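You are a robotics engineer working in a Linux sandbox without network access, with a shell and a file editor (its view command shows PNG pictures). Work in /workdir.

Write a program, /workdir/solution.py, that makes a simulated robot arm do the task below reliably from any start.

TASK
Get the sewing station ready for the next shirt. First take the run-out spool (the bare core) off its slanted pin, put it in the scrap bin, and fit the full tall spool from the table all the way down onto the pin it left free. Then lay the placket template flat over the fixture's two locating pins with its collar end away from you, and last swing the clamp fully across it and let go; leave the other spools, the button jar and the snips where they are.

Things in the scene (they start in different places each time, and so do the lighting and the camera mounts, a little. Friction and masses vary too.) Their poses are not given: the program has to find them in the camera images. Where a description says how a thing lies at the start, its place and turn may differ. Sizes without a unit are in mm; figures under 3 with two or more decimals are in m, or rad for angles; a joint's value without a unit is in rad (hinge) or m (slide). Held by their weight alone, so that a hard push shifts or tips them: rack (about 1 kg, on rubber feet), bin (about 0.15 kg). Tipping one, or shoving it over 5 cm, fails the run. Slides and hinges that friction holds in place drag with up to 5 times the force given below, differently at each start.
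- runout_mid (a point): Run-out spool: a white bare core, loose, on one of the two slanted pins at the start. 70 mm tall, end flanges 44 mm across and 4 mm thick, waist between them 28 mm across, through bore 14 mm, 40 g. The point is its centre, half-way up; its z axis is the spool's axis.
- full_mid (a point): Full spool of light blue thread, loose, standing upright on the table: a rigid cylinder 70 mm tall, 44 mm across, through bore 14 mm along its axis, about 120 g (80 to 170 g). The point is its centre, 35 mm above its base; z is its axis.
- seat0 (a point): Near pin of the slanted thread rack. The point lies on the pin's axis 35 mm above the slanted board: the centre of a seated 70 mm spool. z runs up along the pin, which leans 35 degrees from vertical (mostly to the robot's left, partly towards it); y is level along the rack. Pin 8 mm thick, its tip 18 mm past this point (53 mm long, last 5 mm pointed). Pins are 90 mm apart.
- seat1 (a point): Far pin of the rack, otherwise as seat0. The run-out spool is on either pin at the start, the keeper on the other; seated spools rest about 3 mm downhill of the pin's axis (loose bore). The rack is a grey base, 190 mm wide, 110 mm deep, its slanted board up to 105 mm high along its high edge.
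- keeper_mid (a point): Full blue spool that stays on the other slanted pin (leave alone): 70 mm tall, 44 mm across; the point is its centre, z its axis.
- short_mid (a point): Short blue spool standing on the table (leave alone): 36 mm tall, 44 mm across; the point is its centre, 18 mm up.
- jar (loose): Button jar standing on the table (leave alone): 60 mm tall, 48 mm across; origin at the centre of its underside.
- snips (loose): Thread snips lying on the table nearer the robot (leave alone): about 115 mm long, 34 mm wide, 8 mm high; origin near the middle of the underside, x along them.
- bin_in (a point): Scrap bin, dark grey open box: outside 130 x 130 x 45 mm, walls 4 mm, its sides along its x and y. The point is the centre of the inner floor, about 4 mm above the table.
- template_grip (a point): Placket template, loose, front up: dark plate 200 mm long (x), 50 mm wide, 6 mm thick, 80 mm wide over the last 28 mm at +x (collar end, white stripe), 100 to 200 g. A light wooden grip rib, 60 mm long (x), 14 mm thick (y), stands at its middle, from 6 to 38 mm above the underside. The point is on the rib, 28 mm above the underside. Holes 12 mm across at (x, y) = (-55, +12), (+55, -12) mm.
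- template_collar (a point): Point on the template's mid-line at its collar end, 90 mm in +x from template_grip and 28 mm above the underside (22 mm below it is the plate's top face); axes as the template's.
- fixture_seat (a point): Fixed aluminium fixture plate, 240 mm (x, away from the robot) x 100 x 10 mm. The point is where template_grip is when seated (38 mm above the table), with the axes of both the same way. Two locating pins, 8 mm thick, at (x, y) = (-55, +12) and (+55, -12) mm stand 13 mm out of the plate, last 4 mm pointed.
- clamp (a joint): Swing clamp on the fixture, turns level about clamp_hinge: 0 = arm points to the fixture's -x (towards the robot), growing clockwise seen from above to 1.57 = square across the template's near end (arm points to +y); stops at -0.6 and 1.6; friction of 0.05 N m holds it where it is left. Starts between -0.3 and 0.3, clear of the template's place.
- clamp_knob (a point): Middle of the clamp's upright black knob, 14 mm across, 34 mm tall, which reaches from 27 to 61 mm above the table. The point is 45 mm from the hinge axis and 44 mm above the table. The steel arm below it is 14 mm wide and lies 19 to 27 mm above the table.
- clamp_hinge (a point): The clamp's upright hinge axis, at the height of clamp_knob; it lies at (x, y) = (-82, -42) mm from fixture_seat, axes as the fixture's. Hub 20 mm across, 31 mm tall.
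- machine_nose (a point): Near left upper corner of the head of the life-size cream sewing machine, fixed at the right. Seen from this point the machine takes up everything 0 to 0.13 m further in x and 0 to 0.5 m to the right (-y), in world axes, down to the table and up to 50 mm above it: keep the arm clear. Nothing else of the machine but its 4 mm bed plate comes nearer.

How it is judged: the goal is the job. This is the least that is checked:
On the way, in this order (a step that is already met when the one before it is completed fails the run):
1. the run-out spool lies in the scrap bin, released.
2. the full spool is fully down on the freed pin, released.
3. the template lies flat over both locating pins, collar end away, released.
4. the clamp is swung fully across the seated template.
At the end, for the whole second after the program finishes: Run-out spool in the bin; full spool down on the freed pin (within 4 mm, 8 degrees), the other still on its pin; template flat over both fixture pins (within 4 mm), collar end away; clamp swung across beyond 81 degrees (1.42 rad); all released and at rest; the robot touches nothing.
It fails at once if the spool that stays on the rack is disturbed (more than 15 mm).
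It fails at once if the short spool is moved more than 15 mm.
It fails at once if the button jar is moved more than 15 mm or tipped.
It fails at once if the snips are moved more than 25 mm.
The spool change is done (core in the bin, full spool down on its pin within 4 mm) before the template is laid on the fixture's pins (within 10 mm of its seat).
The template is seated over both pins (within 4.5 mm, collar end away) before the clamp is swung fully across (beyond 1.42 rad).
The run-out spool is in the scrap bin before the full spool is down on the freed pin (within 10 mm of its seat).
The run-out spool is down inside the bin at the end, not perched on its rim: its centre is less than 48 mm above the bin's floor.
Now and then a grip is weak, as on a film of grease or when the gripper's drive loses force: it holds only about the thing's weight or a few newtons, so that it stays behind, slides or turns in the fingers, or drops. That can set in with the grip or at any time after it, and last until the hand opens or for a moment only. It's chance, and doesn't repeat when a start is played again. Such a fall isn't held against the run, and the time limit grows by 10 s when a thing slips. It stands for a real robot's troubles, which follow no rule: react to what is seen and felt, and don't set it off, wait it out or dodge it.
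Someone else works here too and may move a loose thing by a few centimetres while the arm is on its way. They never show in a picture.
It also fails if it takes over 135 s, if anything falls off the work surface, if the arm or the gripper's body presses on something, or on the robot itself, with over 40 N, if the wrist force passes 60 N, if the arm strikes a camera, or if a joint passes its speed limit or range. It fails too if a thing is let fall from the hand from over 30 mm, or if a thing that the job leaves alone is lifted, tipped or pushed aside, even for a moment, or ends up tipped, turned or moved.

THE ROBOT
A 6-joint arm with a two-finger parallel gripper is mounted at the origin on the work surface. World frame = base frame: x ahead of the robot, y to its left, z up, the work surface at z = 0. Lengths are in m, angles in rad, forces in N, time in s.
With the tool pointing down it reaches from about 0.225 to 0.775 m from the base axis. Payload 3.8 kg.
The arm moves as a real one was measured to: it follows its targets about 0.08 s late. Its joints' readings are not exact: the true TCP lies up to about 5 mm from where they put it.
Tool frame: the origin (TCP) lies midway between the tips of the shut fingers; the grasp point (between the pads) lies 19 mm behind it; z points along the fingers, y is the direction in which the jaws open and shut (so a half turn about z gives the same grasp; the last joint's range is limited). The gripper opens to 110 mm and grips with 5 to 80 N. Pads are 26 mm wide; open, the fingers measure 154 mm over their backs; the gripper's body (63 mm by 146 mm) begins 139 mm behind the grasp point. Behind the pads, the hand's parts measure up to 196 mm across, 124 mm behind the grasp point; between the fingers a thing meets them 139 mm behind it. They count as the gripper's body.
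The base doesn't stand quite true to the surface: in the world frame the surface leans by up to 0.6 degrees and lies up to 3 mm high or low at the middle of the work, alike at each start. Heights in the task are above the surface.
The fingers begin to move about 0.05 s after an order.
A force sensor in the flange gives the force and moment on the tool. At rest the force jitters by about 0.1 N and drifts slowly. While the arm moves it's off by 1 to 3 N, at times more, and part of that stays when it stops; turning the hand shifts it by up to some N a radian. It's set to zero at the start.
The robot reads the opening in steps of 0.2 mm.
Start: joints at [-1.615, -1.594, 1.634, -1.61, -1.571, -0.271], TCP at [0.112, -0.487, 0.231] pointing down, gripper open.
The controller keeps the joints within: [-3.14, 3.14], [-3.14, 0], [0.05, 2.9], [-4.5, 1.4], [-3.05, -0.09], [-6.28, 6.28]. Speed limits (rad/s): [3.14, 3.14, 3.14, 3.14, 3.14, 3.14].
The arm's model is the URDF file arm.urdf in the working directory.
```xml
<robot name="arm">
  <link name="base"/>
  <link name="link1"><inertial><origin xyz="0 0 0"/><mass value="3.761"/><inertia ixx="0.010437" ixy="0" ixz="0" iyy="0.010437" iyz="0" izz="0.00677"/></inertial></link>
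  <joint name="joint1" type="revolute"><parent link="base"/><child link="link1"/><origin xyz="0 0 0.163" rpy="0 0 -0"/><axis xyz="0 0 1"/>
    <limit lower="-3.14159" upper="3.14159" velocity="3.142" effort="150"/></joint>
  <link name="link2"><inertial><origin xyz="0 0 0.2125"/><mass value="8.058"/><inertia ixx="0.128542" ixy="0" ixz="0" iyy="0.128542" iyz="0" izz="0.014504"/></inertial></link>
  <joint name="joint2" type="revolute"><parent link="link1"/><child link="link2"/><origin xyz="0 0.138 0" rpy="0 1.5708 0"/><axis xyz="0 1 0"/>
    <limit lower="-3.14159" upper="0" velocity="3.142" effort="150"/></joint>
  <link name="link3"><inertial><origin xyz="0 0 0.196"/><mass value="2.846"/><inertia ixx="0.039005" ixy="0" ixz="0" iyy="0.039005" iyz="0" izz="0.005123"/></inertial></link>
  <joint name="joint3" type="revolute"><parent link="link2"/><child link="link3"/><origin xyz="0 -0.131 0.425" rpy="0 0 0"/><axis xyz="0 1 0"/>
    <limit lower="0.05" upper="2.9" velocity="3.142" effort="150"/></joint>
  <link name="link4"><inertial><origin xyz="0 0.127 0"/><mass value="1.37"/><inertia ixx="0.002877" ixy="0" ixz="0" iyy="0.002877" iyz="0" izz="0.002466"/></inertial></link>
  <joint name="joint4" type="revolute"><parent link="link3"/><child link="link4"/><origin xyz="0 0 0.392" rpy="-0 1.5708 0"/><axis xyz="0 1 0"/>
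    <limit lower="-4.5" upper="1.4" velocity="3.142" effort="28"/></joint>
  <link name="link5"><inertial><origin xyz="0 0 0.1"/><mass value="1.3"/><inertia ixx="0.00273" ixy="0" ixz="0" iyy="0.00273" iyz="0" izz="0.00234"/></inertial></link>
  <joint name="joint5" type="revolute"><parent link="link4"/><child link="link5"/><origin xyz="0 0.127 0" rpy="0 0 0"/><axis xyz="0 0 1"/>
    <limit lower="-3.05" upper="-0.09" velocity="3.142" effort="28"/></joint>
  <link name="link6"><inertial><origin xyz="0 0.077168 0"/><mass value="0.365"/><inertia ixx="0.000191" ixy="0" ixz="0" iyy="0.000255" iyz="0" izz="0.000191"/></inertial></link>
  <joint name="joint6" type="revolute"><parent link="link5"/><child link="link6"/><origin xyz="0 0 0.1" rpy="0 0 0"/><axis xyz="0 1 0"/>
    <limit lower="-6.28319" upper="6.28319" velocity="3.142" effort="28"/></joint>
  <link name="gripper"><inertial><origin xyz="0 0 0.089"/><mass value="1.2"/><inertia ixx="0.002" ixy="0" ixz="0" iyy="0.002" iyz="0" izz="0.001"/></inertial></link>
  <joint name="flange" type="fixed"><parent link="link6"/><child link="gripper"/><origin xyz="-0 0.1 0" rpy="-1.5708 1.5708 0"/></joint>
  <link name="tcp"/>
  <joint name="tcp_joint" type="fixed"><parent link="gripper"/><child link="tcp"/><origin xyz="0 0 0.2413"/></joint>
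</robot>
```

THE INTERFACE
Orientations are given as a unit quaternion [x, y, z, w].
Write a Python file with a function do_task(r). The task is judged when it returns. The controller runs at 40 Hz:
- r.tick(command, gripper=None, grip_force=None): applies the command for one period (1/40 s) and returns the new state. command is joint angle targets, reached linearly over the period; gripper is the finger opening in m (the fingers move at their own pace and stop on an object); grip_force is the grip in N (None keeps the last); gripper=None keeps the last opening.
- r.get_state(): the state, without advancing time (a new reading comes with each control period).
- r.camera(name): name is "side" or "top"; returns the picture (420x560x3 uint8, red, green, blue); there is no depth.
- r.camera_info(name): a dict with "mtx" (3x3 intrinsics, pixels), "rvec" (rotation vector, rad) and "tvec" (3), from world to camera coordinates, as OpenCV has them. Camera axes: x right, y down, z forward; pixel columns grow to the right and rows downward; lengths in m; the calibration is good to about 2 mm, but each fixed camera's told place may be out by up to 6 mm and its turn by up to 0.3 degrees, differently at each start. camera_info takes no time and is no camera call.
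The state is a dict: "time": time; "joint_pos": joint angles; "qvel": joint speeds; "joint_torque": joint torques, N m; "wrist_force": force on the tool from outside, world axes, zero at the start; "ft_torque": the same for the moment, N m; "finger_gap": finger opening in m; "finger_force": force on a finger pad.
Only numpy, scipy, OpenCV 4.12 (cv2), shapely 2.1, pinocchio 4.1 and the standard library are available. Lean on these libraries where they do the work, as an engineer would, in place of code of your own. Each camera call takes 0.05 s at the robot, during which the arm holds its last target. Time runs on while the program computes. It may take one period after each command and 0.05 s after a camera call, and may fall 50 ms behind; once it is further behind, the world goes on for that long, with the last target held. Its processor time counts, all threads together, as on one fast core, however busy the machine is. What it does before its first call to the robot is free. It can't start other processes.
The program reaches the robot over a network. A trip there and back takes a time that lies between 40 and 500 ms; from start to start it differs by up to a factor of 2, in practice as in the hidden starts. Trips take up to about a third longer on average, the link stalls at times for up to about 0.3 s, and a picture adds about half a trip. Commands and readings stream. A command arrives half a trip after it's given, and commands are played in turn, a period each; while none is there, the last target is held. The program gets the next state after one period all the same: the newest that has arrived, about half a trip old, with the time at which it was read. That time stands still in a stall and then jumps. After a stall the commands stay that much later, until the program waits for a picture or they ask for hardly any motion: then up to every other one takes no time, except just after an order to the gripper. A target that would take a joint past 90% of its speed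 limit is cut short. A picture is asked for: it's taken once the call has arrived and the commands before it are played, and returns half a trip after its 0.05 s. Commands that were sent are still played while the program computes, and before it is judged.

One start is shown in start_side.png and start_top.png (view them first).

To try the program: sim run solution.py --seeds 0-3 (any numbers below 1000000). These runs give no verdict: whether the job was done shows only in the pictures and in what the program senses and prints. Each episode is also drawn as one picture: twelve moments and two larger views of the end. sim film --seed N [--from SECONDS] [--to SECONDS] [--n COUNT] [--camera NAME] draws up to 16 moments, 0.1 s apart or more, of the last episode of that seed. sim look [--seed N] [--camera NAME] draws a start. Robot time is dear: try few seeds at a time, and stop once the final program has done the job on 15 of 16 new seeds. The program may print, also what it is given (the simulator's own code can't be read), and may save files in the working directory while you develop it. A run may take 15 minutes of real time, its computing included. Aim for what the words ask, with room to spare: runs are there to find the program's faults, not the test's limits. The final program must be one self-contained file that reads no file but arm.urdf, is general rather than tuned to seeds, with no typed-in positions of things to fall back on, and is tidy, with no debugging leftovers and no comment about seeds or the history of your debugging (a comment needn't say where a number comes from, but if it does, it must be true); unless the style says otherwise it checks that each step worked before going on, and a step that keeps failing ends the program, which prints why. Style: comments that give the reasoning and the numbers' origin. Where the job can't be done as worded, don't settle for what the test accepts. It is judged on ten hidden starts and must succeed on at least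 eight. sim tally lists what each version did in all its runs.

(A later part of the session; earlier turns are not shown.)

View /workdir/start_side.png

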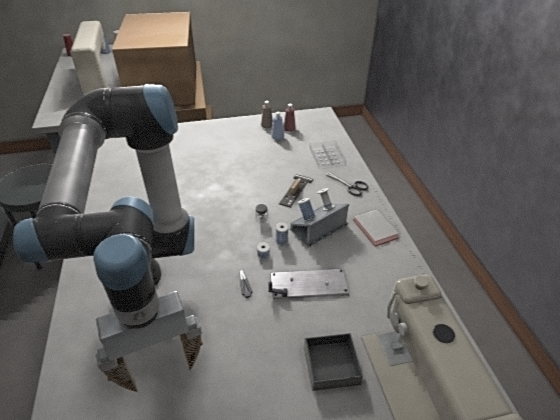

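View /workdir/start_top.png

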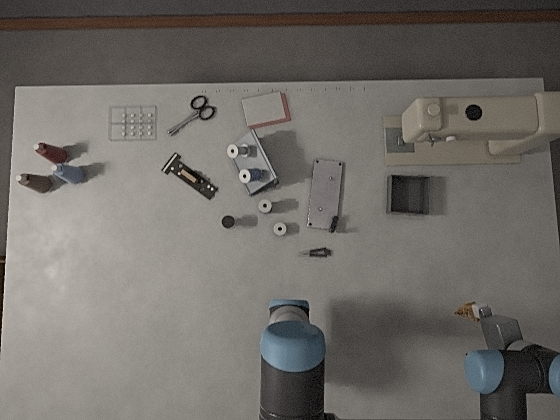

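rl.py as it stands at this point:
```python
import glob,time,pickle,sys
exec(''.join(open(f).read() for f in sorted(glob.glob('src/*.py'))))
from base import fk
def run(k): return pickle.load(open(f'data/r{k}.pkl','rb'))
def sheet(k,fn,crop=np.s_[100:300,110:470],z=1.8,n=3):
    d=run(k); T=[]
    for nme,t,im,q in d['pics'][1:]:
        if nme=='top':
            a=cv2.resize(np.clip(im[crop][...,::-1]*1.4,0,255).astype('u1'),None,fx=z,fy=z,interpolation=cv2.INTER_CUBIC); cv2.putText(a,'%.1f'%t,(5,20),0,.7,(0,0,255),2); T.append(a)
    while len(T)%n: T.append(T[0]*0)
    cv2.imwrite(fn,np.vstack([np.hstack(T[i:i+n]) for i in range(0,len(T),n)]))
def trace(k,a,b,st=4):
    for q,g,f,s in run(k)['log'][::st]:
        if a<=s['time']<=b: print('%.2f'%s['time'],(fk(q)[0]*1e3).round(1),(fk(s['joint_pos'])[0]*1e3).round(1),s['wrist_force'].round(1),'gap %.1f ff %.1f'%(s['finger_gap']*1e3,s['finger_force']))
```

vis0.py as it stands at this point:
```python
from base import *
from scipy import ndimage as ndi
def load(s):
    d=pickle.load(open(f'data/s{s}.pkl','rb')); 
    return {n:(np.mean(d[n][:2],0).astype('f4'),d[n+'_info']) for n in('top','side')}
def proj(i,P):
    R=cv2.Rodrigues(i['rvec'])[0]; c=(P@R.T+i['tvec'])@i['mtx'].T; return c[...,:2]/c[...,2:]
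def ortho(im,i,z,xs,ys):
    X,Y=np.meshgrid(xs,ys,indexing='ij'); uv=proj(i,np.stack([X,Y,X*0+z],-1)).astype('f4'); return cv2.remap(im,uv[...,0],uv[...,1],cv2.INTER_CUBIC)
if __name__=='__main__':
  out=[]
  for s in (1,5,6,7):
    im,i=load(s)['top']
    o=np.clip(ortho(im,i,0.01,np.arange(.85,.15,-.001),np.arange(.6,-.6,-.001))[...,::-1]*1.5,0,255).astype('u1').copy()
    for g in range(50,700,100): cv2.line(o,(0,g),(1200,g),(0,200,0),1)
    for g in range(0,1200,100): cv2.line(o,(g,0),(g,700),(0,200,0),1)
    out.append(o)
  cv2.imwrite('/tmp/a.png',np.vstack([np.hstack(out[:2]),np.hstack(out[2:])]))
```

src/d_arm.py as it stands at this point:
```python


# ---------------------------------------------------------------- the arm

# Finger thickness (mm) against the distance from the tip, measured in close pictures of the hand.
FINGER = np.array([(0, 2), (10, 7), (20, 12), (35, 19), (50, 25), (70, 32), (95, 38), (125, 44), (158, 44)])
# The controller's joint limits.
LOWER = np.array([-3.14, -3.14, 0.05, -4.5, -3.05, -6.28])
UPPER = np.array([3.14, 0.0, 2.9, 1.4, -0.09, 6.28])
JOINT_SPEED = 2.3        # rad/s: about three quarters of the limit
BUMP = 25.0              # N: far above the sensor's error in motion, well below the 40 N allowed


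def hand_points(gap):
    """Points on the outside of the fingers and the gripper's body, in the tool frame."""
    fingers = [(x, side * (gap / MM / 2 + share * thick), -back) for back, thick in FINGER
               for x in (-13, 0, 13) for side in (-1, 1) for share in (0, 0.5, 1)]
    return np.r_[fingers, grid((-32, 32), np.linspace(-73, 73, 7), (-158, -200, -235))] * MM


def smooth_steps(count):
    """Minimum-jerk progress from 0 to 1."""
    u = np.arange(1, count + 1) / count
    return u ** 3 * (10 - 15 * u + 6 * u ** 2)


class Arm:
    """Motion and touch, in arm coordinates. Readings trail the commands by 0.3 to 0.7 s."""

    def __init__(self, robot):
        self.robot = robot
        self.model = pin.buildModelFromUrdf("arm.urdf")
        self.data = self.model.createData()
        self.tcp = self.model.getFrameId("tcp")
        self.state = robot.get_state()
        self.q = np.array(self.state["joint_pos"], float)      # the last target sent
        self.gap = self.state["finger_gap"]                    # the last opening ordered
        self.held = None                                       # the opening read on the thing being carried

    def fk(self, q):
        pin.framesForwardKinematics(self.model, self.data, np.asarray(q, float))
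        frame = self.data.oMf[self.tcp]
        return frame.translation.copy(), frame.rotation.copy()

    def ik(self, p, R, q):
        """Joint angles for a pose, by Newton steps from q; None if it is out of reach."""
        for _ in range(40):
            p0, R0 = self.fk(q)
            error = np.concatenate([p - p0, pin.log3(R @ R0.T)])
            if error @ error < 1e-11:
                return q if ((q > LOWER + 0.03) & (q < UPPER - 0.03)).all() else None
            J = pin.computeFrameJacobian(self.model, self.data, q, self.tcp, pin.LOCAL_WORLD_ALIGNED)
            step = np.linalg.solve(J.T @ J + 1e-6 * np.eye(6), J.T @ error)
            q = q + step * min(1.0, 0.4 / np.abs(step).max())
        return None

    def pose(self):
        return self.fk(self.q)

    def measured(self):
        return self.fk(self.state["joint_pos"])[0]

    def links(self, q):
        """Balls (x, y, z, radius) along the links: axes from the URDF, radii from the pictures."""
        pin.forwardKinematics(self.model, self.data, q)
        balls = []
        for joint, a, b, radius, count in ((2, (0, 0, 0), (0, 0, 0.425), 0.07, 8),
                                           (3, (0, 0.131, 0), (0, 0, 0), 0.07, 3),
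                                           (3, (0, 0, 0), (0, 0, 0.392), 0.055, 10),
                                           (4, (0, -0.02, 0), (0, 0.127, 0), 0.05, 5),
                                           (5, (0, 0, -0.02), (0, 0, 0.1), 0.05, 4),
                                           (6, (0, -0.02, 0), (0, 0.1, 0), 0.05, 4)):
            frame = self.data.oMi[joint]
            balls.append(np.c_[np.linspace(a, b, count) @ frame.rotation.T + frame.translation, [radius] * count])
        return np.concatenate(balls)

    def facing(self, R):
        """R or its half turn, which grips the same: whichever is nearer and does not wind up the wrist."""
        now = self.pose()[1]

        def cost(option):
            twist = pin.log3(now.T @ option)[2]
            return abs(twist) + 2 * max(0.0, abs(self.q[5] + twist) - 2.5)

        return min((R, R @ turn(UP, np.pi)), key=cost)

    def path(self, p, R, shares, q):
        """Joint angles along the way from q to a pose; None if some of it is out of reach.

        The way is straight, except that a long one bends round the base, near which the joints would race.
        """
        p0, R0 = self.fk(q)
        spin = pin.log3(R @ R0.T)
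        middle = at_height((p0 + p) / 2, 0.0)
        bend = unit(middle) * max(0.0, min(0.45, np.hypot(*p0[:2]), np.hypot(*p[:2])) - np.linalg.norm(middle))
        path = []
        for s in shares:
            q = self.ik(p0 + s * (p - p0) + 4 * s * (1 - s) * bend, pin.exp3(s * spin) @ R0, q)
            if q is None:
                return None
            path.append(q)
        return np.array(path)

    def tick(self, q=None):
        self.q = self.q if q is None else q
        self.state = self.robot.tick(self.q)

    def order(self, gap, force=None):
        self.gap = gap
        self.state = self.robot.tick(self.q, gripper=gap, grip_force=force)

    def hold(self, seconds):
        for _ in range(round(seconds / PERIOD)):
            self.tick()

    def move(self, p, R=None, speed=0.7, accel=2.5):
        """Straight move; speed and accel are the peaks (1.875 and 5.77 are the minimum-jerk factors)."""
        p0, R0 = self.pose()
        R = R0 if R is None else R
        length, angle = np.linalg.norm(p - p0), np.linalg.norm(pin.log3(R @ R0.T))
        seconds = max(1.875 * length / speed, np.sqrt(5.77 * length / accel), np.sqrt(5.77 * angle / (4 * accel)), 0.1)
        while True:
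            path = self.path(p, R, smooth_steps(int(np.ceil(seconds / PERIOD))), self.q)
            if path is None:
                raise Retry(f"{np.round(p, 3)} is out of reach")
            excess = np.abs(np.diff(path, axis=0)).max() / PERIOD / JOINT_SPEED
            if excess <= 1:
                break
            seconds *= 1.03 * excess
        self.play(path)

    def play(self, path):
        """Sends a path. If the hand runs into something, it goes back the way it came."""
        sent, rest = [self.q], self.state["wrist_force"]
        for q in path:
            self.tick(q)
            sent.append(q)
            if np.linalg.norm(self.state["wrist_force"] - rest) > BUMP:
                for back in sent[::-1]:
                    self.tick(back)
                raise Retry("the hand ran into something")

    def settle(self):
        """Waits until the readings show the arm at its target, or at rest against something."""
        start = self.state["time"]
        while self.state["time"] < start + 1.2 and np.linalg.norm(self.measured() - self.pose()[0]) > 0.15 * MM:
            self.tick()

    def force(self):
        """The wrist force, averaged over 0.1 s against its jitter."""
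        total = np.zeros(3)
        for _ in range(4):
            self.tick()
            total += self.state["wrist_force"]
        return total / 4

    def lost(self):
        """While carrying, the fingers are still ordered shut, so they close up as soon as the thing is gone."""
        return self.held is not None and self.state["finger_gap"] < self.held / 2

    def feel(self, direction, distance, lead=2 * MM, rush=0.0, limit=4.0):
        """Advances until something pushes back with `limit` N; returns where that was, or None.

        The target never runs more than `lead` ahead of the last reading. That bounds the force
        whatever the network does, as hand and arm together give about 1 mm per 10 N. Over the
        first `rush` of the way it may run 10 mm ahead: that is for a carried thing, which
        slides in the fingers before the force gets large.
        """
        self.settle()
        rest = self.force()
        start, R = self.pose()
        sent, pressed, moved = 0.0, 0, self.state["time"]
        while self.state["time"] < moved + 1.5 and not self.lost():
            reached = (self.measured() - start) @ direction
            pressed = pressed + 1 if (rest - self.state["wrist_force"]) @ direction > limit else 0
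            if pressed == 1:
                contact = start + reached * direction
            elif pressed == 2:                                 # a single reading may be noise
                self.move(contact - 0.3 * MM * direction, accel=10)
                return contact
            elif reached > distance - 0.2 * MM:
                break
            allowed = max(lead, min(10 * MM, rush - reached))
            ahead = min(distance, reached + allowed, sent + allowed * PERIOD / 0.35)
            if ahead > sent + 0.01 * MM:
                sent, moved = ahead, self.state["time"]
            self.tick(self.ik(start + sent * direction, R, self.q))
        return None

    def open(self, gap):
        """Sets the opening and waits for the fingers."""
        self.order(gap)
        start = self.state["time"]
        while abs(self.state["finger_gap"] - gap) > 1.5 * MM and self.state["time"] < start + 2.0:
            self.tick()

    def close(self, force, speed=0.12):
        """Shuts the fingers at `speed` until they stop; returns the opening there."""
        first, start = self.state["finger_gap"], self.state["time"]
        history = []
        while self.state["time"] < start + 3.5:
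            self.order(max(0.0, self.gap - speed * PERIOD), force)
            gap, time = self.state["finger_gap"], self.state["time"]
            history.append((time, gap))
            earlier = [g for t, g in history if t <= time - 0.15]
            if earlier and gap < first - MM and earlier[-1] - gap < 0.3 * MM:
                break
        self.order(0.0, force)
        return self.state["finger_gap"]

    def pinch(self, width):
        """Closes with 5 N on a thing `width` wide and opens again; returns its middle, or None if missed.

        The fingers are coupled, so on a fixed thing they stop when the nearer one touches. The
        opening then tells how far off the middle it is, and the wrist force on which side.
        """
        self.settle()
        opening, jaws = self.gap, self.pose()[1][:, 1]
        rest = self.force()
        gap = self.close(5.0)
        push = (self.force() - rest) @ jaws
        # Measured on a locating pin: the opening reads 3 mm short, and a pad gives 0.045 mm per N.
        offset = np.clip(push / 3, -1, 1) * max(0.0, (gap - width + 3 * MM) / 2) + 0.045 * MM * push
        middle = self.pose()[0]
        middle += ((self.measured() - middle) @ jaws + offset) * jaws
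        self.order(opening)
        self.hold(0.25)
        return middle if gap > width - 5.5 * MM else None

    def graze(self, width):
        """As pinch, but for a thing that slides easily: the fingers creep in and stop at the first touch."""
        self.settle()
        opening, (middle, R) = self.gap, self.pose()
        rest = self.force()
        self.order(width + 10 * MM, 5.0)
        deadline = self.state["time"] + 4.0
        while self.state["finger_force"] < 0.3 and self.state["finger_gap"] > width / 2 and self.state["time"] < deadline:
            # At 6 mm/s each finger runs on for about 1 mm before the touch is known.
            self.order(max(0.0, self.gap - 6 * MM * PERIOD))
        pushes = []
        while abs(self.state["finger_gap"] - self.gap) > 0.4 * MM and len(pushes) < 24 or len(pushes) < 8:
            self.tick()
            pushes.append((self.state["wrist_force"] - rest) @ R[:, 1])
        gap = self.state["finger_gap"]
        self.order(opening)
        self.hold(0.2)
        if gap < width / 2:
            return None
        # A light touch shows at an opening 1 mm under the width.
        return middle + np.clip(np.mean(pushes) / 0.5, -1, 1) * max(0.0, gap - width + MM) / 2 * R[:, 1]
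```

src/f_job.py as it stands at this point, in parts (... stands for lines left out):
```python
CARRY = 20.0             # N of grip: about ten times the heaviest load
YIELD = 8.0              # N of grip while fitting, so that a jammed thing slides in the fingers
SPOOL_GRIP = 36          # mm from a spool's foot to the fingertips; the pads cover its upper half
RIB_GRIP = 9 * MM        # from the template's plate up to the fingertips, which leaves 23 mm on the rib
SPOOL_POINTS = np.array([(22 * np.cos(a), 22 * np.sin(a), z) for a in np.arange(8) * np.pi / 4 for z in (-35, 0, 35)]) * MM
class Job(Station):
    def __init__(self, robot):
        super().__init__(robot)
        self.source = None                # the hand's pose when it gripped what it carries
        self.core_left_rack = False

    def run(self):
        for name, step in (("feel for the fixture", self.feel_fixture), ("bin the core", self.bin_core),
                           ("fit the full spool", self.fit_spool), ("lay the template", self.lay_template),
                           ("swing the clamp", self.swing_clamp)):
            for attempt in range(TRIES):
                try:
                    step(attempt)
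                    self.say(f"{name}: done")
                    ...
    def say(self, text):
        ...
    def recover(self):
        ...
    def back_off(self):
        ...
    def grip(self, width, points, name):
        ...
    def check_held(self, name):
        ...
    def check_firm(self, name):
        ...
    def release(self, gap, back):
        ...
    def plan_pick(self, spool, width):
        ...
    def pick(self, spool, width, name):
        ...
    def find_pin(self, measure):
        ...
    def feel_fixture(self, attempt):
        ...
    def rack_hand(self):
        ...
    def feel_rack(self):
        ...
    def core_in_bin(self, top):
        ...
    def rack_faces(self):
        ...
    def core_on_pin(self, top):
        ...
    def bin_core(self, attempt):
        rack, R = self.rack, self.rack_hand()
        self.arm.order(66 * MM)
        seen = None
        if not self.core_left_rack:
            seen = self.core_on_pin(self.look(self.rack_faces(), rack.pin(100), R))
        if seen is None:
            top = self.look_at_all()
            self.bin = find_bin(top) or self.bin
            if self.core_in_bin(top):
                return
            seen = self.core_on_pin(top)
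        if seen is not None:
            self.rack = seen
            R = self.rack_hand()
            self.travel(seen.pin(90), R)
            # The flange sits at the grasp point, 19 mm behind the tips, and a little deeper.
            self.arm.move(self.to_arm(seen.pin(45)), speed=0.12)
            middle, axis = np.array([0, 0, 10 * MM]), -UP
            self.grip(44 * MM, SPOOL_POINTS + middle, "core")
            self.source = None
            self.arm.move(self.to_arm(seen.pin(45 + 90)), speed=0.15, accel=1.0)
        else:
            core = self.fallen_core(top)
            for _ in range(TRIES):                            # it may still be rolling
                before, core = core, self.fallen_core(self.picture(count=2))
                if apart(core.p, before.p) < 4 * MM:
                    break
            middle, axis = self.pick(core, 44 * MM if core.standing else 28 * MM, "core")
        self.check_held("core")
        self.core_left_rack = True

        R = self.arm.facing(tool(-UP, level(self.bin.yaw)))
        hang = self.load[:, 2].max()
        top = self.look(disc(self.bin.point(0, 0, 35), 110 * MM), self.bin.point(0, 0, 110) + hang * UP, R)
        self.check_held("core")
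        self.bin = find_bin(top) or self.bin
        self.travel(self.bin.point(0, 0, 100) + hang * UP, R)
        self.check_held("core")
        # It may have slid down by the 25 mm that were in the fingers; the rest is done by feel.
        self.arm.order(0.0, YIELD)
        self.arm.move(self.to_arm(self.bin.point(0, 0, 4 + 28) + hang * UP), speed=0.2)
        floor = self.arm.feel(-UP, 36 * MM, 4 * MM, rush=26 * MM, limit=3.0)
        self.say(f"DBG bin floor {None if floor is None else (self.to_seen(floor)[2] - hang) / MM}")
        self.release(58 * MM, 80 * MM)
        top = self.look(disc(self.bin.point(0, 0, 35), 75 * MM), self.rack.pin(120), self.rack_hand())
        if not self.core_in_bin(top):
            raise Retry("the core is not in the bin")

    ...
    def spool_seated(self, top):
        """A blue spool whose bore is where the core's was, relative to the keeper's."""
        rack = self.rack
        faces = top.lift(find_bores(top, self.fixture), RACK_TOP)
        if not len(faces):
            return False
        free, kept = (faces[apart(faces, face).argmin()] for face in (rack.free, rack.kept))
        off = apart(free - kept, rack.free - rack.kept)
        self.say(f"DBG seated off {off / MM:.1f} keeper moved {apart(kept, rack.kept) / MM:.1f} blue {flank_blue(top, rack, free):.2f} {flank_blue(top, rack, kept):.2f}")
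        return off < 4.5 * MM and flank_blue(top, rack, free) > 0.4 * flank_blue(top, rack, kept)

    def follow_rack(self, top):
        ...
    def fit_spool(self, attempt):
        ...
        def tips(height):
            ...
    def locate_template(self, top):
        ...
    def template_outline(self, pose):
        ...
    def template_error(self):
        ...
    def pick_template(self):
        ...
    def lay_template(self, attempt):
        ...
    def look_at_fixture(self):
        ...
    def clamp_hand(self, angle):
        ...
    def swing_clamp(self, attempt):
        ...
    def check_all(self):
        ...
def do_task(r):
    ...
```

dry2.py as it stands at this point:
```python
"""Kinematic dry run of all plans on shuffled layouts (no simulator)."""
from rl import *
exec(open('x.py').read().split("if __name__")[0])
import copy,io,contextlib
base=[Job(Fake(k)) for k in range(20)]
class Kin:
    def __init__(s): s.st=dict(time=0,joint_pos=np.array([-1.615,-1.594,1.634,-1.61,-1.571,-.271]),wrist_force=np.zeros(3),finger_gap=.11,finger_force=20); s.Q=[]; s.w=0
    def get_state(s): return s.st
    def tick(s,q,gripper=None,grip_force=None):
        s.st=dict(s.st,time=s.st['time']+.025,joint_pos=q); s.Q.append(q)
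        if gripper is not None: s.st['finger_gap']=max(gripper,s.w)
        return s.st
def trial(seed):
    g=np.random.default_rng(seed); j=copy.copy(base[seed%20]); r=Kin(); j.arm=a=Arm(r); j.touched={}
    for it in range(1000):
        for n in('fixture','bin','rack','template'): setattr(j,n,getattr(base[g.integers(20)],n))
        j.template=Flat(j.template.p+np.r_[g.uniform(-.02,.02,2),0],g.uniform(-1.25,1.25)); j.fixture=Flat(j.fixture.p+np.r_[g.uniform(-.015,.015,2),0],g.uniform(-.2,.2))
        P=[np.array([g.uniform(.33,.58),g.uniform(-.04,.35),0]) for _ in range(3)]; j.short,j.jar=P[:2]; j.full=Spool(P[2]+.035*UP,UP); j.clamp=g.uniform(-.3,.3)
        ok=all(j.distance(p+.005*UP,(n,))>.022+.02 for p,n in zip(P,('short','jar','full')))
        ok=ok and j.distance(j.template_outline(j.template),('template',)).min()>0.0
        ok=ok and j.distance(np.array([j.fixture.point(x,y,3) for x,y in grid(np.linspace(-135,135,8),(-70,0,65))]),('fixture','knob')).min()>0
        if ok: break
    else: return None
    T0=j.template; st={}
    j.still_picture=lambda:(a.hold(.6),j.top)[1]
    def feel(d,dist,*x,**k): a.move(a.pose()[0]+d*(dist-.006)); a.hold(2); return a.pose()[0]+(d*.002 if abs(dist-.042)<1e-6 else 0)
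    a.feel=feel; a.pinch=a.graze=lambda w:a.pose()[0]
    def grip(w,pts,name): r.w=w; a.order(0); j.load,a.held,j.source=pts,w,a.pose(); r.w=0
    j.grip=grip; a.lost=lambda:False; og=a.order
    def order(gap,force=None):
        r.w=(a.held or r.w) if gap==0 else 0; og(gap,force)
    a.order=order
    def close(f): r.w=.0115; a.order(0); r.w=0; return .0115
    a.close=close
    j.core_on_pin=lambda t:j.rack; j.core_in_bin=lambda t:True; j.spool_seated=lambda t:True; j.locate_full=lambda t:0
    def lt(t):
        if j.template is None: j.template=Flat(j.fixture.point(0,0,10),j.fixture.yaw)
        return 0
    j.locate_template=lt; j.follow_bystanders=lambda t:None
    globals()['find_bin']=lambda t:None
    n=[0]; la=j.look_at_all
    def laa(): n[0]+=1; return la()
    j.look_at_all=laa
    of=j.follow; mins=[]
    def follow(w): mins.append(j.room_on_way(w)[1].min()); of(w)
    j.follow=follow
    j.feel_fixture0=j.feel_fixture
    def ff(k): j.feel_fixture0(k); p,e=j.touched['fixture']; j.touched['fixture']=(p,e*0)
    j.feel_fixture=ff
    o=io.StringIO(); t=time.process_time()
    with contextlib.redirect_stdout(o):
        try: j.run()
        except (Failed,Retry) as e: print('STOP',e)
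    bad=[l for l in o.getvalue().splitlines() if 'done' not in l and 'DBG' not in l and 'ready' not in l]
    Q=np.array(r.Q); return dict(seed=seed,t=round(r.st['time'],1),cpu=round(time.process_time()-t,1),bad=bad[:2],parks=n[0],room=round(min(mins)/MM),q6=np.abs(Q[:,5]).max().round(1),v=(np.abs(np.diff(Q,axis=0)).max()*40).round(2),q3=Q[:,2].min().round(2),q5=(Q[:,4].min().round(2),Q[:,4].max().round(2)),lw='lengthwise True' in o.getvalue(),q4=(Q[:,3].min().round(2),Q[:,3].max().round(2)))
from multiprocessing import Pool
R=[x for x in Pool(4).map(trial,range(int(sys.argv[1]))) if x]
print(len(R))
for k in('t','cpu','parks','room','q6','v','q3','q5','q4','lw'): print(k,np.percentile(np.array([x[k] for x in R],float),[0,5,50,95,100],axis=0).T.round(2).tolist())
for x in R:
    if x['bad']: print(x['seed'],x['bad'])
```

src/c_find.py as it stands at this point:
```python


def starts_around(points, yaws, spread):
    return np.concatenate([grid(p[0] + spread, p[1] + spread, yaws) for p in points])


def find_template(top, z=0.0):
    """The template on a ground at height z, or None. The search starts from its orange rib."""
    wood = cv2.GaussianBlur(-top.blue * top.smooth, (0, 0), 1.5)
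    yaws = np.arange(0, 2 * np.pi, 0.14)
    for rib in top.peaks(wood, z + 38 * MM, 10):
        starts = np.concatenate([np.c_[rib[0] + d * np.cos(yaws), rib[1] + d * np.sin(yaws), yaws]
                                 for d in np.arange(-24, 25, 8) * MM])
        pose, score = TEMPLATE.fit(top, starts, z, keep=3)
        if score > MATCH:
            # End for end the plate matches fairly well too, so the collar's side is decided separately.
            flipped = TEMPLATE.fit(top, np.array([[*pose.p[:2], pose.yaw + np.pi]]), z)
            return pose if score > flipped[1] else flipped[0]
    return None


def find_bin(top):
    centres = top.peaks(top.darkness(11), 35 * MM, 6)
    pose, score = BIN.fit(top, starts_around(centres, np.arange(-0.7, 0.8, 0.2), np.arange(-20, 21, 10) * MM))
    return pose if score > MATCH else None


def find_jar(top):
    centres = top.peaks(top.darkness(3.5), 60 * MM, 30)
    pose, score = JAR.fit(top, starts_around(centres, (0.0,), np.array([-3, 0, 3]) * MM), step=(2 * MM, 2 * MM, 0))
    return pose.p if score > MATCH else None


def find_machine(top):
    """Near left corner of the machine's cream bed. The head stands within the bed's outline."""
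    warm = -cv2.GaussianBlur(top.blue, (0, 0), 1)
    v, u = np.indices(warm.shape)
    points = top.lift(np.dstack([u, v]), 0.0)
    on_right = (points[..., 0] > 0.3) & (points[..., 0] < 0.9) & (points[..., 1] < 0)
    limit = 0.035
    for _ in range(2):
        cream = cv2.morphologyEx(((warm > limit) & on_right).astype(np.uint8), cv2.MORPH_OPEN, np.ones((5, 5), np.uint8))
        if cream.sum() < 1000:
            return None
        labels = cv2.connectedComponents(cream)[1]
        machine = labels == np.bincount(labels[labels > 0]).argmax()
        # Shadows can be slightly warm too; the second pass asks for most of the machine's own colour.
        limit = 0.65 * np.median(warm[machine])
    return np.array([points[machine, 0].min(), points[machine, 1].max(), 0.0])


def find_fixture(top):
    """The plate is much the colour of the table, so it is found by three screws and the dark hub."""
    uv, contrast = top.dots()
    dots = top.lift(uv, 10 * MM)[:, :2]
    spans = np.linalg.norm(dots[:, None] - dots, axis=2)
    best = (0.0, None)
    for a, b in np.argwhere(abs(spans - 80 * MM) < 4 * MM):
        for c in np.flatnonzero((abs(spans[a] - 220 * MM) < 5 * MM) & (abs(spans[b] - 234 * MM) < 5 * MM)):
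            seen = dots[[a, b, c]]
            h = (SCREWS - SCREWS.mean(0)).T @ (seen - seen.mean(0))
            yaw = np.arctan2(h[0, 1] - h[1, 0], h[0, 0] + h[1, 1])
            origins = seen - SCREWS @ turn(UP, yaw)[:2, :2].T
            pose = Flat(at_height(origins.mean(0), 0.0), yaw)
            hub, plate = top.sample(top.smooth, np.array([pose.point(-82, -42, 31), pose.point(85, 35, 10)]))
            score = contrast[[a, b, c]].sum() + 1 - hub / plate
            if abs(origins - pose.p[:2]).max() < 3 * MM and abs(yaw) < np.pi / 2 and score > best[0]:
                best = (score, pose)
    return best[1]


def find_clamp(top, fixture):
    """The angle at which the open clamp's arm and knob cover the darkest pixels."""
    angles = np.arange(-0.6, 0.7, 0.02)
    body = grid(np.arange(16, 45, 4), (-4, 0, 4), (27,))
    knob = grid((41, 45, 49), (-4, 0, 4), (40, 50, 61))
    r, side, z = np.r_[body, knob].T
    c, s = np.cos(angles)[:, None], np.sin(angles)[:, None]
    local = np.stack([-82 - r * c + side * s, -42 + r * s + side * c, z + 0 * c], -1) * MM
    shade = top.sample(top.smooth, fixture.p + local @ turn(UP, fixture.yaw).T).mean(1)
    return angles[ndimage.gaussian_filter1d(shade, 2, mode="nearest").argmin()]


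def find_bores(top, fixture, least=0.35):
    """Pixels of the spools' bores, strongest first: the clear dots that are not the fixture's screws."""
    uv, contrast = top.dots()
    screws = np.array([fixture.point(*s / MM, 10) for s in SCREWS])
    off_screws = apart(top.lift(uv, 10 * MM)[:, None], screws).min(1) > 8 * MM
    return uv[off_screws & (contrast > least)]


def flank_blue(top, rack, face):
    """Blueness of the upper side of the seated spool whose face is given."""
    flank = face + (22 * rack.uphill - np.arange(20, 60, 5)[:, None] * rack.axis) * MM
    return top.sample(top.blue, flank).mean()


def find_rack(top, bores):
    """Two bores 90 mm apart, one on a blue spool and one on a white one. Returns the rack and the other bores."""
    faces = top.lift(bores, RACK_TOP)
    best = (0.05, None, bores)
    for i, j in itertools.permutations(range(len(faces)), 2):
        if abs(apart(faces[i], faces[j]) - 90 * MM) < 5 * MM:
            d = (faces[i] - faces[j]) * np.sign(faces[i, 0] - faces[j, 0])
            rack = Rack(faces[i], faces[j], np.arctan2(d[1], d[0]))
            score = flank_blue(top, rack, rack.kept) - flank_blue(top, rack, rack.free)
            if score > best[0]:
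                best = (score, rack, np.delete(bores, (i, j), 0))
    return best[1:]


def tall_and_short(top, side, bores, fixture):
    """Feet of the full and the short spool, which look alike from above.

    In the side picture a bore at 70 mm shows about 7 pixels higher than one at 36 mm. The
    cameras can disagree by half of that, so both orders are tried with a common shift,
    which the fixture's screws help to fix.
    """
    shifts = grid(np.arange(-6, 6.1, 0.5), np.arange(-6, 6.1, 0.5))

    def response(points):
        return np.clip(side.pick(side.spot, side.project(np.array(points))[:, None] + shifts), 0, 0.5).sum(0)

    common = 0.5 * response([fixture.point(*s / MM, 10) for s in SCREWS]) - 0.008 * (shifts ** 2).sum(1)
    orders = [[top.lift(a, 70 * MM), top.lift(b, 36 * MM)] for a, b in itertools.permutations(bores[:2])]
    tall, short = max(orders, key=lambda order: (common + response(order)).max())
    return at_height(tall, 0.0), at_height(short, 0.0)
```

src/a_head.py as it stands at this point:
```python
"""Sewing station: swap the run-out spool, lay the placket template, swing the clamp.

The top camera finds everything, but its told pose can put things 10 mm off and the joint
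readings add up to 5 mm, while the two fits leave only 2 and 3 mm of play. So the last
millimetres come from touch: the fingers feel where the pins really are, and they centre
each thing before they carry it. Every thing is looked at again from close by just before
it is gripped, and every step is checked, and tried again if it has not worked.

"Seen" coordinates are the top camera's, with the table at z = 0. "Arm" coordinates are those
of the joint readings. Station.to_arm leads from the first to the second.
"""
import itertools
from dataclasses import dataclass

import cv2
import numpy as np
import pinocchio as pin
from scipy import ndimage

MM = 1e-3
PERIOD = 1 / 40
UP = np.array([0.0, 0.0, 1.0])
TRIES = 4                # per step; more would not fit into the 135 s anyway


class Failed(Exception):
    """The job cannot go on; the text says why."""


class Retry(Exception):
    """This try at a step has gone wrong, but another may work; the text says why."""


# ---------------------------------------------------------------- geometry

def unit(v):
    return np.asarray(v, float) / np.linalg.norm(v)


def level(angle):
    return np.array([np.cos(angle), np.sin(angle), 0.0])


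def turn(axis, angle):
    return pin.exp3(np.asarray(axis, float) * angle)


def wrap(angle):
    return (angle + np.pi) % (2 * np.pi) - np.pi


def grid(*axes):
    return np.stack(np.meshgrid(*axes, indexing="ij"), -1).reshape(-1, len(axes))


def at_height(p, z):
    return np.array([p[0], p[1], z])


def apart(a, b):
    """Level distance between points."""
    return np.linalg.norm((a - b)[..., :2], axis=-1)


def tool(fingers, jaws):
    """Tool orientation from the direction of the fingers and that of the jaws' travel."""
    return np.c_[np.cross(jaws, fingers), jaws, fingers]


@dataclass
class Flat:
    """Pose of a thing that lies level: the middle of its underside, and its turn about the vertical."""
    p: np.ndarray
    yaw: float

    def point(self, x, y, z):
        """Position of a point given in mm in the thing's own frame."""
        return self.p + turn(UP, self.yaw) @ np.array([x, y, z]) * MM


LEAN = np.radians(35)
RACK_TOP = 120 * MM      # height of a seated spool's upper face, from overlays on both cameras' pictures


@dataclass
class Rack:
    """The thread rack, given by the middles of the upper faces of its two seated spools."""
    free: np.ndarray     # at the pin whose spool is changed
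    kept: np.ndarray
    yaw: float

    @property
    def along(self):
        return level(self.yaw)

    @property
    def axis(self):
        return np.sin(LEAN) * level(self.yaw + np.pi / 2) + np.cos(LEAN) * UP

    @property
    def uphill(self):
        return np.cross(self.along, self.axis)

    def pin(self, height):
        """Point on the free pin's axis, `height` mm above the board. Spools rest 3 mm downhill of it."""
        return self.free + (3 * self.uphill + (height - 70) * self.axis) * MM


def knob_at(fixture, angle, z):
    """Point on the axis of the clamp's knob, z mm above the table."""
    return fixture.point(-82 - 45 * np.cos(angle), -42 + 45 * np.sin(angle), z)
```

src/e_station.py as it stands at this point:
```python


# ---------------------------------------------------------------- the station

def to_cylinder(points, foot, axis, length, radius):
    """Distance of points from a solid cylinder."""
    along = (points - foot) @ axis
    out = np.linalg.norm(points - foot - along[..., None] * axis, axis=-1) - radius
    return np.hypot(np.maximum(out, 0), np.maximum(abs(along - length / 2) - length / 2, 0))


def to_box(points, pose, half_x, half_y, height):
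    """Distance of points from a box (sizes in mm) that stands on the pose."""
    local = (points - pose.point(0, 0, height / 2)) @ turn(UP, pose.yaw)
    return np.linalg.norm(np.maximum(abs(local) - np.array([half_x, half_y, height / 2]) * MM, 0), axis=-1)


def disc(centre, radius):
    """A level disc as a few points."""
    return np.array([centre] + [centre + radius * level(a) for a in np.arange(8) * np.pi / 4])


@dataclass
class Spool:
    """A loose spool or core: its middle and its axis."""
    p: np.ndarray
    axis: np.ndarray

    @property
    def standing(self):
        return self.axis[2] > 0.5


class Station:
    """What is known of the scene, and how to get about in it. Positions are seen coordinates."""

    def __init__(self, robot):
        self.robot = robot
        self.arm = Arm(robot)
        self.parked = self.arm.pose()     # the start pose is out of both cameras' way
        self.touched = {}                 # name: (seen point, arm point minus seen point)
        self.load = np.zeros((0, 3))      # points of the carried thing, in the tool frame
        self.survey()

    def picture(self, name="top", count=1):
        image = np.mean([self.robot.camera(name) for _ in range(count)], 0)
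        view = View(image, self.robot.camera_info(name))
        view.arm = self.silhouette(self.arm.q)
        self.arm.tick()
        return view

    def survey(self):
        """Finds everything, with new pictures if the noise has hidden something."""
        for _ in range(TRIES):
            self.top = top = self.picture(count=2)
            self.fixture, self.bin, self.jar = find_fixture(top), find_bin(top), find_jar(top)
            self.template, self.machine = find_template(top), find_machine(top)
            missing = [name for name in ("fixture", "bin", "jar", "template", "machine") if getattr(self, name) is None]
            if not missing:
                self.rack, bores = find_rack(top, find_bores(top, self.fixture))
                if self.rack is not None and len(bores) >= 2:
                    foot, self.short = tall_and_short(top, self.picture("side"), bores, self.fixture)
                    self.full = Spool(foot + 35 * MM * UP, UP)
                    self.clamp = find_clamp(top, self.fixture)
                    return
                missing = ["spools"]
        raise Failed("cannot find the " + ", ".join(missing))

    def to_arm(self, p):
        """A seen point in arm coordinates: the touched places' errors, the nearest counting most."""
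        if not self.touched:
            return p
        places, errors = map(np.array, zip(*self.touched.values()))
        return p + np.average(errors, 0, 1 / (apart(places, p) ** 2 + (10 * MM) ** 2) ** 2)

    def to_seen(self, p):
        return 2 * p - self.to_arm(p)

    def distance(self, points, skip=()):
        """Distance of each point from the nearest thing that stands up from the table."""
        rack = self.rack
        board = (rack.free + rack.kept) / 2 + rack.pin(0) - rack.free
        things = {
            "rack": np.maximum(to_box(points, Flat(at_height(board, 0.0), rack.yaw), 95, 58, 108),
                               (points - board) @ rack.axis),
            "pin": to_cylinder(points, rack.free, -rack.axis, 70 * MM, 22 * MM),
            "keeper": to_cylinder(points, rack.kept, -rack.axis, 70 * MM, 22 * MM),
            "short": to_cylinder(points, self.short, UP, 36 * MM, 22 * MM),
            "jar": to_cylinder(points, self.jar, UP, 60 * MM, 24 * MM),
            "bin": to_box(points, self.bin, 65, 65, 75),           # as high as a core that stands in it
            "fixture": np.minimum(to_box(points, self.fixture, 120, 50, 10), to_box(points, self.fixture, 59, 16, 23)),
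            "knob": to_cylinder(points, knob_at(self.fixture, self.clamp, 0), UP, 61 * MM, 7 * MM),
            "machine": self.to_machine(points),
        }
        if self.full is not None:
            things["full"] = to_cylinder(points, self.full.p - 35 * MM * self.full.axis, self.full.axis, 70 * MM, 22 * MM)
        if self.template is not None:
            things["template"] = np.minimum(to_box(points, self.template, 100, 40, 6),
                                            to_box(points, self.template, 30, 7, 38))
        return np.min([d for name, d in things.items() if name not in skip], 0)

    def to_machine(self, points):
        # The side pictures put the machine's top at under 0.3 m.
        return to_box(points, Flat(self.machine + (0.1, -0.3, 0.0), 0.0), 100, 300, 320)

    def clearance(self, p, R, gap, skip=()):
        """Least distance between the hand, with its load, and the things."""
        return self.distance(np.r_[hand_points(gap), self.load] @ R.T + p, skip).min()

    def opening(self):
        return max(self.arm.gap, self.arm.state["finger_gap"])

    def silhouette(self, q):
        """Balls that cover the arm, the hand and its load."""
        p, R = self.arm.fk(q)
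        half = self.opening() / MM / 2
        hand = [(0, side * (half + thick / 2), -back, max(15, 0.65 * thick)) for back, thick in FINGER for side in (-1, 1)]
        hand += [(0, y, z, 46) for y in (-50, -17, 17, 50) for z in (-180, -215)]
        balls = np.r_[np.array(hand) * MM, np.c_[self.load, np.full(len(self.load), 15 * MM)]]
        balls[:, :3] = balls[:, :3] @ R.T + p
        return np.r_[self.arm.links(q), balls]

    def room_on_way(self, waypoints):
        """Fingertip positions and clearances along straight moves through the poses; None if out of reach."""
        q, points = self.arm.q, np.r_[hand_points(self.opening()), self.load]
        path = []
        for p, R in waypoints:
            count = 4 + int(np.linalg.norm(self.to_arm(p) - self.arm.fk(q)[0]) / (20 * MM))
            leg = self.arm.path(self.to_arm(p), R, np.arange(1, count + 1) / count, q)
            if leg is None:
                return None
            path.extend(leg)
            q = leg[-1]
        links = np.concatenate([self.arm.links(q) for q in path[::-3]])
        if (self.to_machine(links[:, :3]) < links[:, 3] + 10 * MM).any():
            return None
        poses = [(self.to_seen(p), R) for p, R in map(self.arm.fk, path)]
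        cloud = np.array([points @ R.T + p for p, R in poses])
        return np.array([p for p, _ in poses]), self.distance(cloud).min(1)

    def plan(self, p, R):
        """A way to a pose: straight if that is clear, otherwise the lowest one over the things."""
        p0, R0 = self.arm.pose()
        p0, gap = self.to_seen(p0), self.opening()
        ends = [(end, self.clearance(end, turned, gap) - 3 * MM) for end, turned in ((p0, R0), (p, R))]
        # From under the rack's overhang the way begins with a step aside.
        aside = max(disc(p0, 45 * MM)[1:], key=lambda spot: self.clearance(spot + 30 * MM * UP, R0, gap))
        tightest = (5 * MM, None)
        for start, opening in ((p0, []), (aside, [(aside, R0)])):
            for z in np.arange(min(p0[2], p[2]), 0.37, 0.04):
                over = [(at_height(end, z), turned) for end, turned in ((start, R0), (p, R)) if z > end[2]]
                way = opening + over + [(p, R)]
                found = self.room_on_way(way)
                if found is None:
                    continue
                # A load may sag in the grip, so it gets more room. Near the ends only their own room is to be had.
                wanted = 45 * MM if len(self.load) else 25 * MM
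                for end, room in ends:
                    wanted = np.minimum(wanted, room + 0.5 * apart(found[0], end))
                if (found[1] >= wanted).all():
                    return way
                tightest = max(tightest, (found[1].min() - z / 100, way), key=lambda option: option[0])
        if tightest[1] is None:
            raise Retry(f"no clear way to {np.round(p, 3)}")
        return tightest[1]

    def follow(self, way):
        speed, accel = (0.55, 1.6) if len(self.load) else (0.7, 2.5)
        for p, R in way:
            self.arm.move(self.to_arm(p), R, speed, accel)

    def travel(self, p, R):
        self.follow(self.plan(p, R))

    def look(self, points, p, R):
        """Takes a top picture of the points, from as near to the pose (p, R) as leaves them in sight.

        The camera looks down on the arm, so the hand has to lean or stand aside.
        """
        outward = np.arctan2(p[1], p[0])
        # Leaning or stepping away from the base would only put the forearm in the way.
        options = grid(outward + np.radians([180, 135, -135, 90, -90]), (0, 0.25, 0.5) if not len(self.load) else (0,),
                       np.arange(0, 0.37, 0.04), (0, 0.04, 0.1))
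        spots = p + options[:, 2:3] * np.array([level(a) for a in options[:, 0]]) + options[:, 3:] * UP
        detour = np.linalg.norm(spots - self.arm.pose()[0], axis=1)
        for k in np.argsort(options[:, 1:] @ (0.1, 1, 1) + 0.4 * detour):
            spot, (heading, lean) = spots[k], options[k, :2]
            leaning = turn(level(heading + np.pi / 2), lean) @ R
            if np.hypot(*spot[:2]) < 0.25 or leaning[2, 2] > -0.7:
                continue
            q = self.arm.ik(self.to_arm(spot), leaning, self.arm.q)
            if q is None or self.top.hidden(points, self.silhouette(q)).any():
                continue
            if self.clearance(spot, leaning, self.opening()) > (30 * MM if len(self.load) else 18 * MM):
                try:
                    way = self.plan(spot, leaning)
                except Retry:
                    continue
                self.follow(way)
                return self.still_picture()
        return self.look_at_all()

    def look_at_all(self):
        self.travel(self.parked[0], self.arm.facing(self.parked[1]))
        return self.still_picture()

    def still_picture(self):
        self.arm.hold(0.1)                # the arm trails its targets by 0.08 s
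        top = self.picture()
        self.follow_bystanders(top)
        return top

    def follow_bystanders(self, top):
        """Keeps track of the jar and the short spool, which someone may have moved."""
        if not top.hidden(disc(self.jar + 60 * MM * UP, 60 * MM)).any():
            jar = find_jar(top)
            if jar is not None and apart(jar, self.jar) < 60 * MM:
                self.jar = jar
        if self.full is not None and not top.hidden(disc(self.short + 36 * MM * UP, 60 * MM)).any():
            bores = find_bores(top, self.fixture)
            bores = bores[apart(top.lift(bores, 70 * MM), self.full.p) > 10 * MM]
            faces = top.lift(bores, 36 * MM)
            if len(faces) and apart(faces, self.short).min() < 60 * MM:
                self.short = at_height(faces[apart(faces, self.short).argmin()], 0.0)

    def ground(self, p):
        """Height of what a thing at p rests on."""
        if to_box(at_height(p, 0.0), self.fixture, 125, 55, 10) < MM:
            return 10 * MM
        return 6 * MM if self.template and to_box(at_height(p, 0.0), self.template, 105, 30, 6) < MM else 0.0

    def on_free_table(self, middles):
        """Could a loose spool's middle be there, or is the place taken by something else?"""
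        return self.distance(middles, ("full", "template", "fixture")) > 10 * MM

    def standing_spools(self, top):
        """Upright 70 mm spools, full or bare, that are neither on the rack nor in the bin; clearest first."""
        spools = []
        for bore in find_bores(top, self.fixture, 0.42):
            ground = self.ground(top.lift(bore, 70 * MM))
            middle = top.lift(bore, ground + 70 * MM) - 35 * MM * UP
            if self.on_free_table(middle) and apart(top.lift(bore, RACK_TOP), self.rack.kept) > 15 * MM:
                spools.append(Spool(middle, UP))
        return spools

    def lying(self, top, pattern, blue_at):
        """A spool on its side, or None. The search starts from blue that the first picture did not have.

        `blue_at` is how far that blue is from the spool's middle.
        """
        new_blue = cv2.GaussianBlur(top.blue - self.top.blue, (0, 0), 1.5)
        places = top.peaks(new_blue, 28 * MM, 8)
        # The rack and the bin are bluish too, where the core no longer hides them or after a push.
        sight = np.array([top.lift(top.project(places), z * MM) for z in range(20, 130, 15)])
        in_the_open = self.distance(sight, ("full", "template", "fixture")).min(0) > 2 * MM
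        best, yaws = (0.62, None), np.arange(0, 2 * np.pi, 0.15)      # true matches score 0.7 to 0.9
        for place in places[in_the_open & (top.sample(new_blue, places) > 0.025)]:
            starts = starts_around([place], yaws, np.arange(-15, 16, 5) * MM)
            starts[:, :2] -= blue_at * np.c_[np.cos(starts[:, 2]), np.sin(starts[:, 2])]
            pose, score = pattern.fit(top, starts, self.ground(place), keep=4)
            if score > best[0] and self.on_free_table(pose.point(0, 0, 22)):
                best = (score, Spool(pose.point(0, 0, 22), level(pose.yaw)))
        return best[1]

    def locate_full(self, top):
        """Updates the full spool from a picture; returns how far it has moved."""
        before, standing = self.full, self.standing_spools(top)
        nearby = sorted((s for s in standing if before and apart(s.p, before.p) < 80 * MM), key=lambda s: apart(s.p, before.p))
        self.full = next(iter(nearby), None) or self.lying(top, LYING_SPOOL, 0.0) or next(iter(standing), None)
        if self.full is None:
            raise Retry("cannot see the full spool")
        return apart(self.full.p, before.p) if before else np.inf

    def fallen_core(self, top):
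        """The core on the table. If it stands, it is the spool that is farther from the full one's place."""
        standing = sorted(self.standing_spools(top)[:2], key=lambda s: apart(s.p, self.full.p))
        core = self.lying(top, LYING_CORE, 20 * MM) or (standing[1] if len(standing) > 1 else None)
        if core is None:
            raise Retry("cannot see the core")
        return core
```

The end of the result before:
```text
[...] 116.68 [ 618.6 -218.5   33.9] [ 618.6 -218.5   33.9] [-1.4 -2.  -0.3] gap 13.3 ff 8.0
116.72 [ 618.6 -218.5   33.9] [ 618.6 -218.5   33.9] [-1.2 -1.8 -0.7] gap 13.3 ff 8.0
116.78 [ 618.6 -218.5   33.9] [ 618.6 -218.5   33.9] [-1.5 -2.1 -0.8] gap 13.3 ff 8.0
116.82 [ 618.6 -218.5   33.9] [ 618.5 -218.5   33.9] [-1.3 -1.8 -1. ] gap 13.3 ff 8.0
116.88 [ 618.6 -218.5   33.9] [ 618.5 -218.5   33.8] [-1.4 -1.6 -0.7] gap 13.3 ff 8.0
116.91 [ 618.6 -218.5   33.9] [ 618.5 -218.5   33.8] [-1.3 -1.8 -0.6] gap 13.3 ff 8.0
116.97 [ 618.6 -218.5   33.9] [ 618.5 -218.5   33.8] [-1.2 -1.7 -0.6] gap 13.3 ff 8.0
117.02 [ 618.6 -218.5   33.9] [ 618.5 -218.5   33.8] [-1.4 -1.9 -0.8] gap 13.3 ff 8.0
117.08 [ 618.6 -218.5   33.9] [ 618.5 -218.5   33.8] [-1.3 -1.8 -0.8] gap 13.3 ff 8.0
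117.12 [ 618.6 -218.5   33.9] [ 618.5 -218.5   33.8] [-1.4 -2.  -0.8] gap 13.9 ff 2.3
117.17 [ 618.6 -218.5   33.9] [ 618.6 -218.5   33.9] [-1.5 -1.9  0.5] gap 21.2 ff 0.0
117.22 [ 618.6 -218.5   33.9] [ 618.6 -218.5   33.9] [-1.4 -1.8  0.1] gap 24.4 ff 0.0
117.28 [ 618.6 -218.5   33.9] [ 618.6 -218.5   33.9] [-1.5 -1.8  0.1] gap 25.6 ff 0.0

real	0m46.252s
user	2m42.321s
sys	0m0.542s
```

```bash
cd /workdir; python - <<'E'
exec(open('ed.py').read())
sub(A,"    def settle","    def force",'''    def settle(self):
        """Waits until the readings show the arm at its target, or at rest against something close to it."""
        deadline = self.state["time"] + 1.5
        while self.state["time"] < deadline:
            error = np.abs(self.state["joint_pos"] - self.q).max()
            if error < 3e-4 or (error < 4e-3 and np.abs(self.state["qvel"]).max() < 3e-3):
                return
            self.tick()

''')
sub(A,"    def feel(","    def open(",'''    def feel(self, direction, distance, lead=2 * MM, rush=0.0):
        """Advances until something pushes back; returns where that was, or None.

        The target never runs more than `lead` ahead of the last reading. That bounds the force
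        whatever the network does, as hand and arm together give about 1 mm per 10 N. Over the
        first `rush` of the way it may run 10 mm ahead: that is for a carried thing, which
        slides in the fingers before the force gets large.
        """
        start, R = self.pose()
        for _ in range(2):
            self.settle()
            rest, contact = self.force(), None
            sent, moved = (self.pose()[0] - start) @ direction, self.state["time"]
            while (rest - self.state["wrist_force"]) @ direction < TOUCH:
                reached = (self.measured() - start) @ direction
                if reached > distance - 0.2 * MM or self.lost() or self.state["time"] > moved + 1.5:
                    return None
                allowed = max(lead, min(10 * MM, rush - reached))
                ahead = min(distance, reached + allowed, sent + allowed * PERIOD / 0.35)   # 0.35 s: a short delay
                if ahead > sent + 0.01 * MM:
                    sent, moved = ahead, self.state["time"]
                self.tick(self.ik(start + sent * direction, R, self.q))
            contact = start + (self.measured() - start) @ direction * direction
            self.move(contact - 0.3 * MM * direction, accel=10)
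            # The targets that were already on their way press a real contact harder; a blip of the sensor fades.
            deadline = self.state["time"] + 0.5
            while self.state["time"] < deadline:
                if (rest - self.state["wrist_force"]) @ direction > 1.5 * TOUCH:
                    return contact
                self.tick()
        return contact

''')
rep(A,"rest, contact = self.force(), None","rest = self.force()")
rep(A,"BUMP = ","TOUCH = 4.0              # N: just above the sensor's 1 to 3 N of error in motion\nBUMP = ")
rep(J,"rush=26 * MM, limit=3.0)","rush=26 * MM)")
sub(A,"    def close(","    def pinch",'''    def close(self, force):
        """Shuts the fingers at a gentle 0.12 m/s until they stop; returns the opening there."""
        deadline, still = self.state["time"] + 3.5, (self.state["time"], self.state["finger_gap"])
        while self.state["time"] < deadline:
            self.order(max(0.0, self.gap - 0.12 * PERIOD), force)
            time, gap, pad = (self.state[key] for key in ("time", "finger_gap", "finger_force"))
            if abs(gap - still[1]) > 0.3 * MM or (pad < 0.1 and gap > 1.5 * MM):
                still = (time, gap)
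            # Short of the ordered force, a standstill may only be a stall of the network.
            elif time - still[0] > (0.12 if pad > 0.8 * force else 0.5):
                break
        self.order(0.0, force)
        return self.state["finger_gap"]

''')
rep(J,'''            self.source = None
            self.arm.move(self.to_arm(seen.pin(45 + 90))''','''            self.source = None
            # The grip is tried while the pin would still catch the core.
            self.arm.move(self.to_arm(seen.pin(45 + 15)), speed=0.08, accel=1.0)
            try:
                self.check_firm("core")
            except Retry:
                if not self.arm.lost():
                    self.arm.move(self.to_arm(seen.pin(45)), speed=0.05)
                self.release(66 * MM, 45 * MM)
                raise
            self.arm.move(self.to_arm(seen.pin(45 + 90))''')
sub(C,"def find_rack","def tall_and",'''def find_rack(top, bores):
    """Two bores 90 mm apart, on a blue spool and a white one. Returns the rack and the other bores.

    A spool on the table can be 90 mm from the keeper too, so the blue-grey board has to run under both.
    """
    faces = top.lift(bores, RACK_TOP)
    best = (0.05, None, bores)
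    for i, j in itertools.permutations(range(len(faces)), 2):
        if abs(apart(faces[i], faces[j]) - 90 * MM) < 5 * MM:
            d = (faces[i] - faces[j]) * np.sign(faces[i, 0] - faces[j, 0])
            rack = Rack(faces[i], faces[j], np.arctan2(d[1], d[0]))
            strip = rack.board + (np.arange(-80, 81, 5)[:, None] * rack.along + 38 * rack.uphill) * MM
            board = np.percentile(top.sample(top.blue, strip), 20)
            score = flank_blue(top, rack, rack.kept) - flank_blue(top, rack, rack.free) + 3 * board
            print("DBG", i, j, round(rack.yaw, 2), round(board, 3), round(score, 2))
            if score > best[0]:
                best = (score, rack, np.delete(bores, (i, j), 0))
    return best[1:]


''')
rep(H,'''    def pin(self''','''    @property
    def board(self):
        """The board's middle, between the feet of the pins."""
        return self.pin(0) + (self.kept - self.free) / 2

    def pin(self''')
rep(S,'''        rack = self.rack
        board = (rack.free + rack.kept) / 2 + rack.pin(0) - rack.free
''','''        rack, board = self.rack, self.rack.board
''')
rep(J,"off < 4.5 * MM","off < 5 * MM")
E
cat > y5.py <<'E'
from rl import *
from vis0 import load
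import io,contextlib
for k in range(20):
    v=View(*load(k)['top']); o=io.StringIO()
    with contextlib.redirect_stdout(o):
        b=find_bores(v,find_fixture(v)); rk,_=find_rack(v,b)
    with contextlib.redirect_stdout(o):
        fake=v.project(2*rk.kept-rk.free); print('|'); r2,_=find_rack(v,np.r_[[fake],b])
    t=o.getvalue().split('|'); sc=sorted(float(l.split()[-1]) for l in t[1].strip().splitlines())
    print(k,apart(r2.free,rk.free)<1e-6,sc[-2:],[l.split()[-2] for l in t[0].strip().splitlines()])
E
python y5.py; sed -i '/print("DBG", i, j/d' src/c_find.py
```

```text
0 True [0.25, 0.41] ['0.069', '0.069']
1 True [0.2, 0.36] ['0.062', '0.062']
2 True [0.16, 0.29] ['0.034', '0.034']
3 True [0.21, 0.34] ['0.054', '0.054']
4 True [0.22, 0.35] ['0.059', '0.059']
5 True [0.23, 0.4] ['0.065', '0.0', '0.065', '0.0']
6 True [0.13, 0.25] ['0.038', '0.038']
7 True [0.21, 0.34] ['0.052', '0.052']
8 True [0.23, 0.35] ['0.053', '0.053']
9 True [0.27, 0.49] ['0.096', '0.096']
10 True [0.19, 0.34] ['0.062', '0.062']
11 True [0.24, 0.43] ['0.081', '0.081']
12 True [0.23, 0.32] ['0.04', '0.04']
13 True [0.17, 0.3] ['0.047', '0.047']
14 True [0.21, 0.34] ['0.047', '0.047']
15 True [0.17, 0.31] ['0.053', '0.053']
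16 True [0.27, 0.38] ['0.058', '0.058']
17 True [0.15, 0.26] ['0.042', '0.042']
18 True [0.25, 0.5] ['0.104', '0.104']
19 True [0.18, 0.33] ['0.063', '0.063']
```

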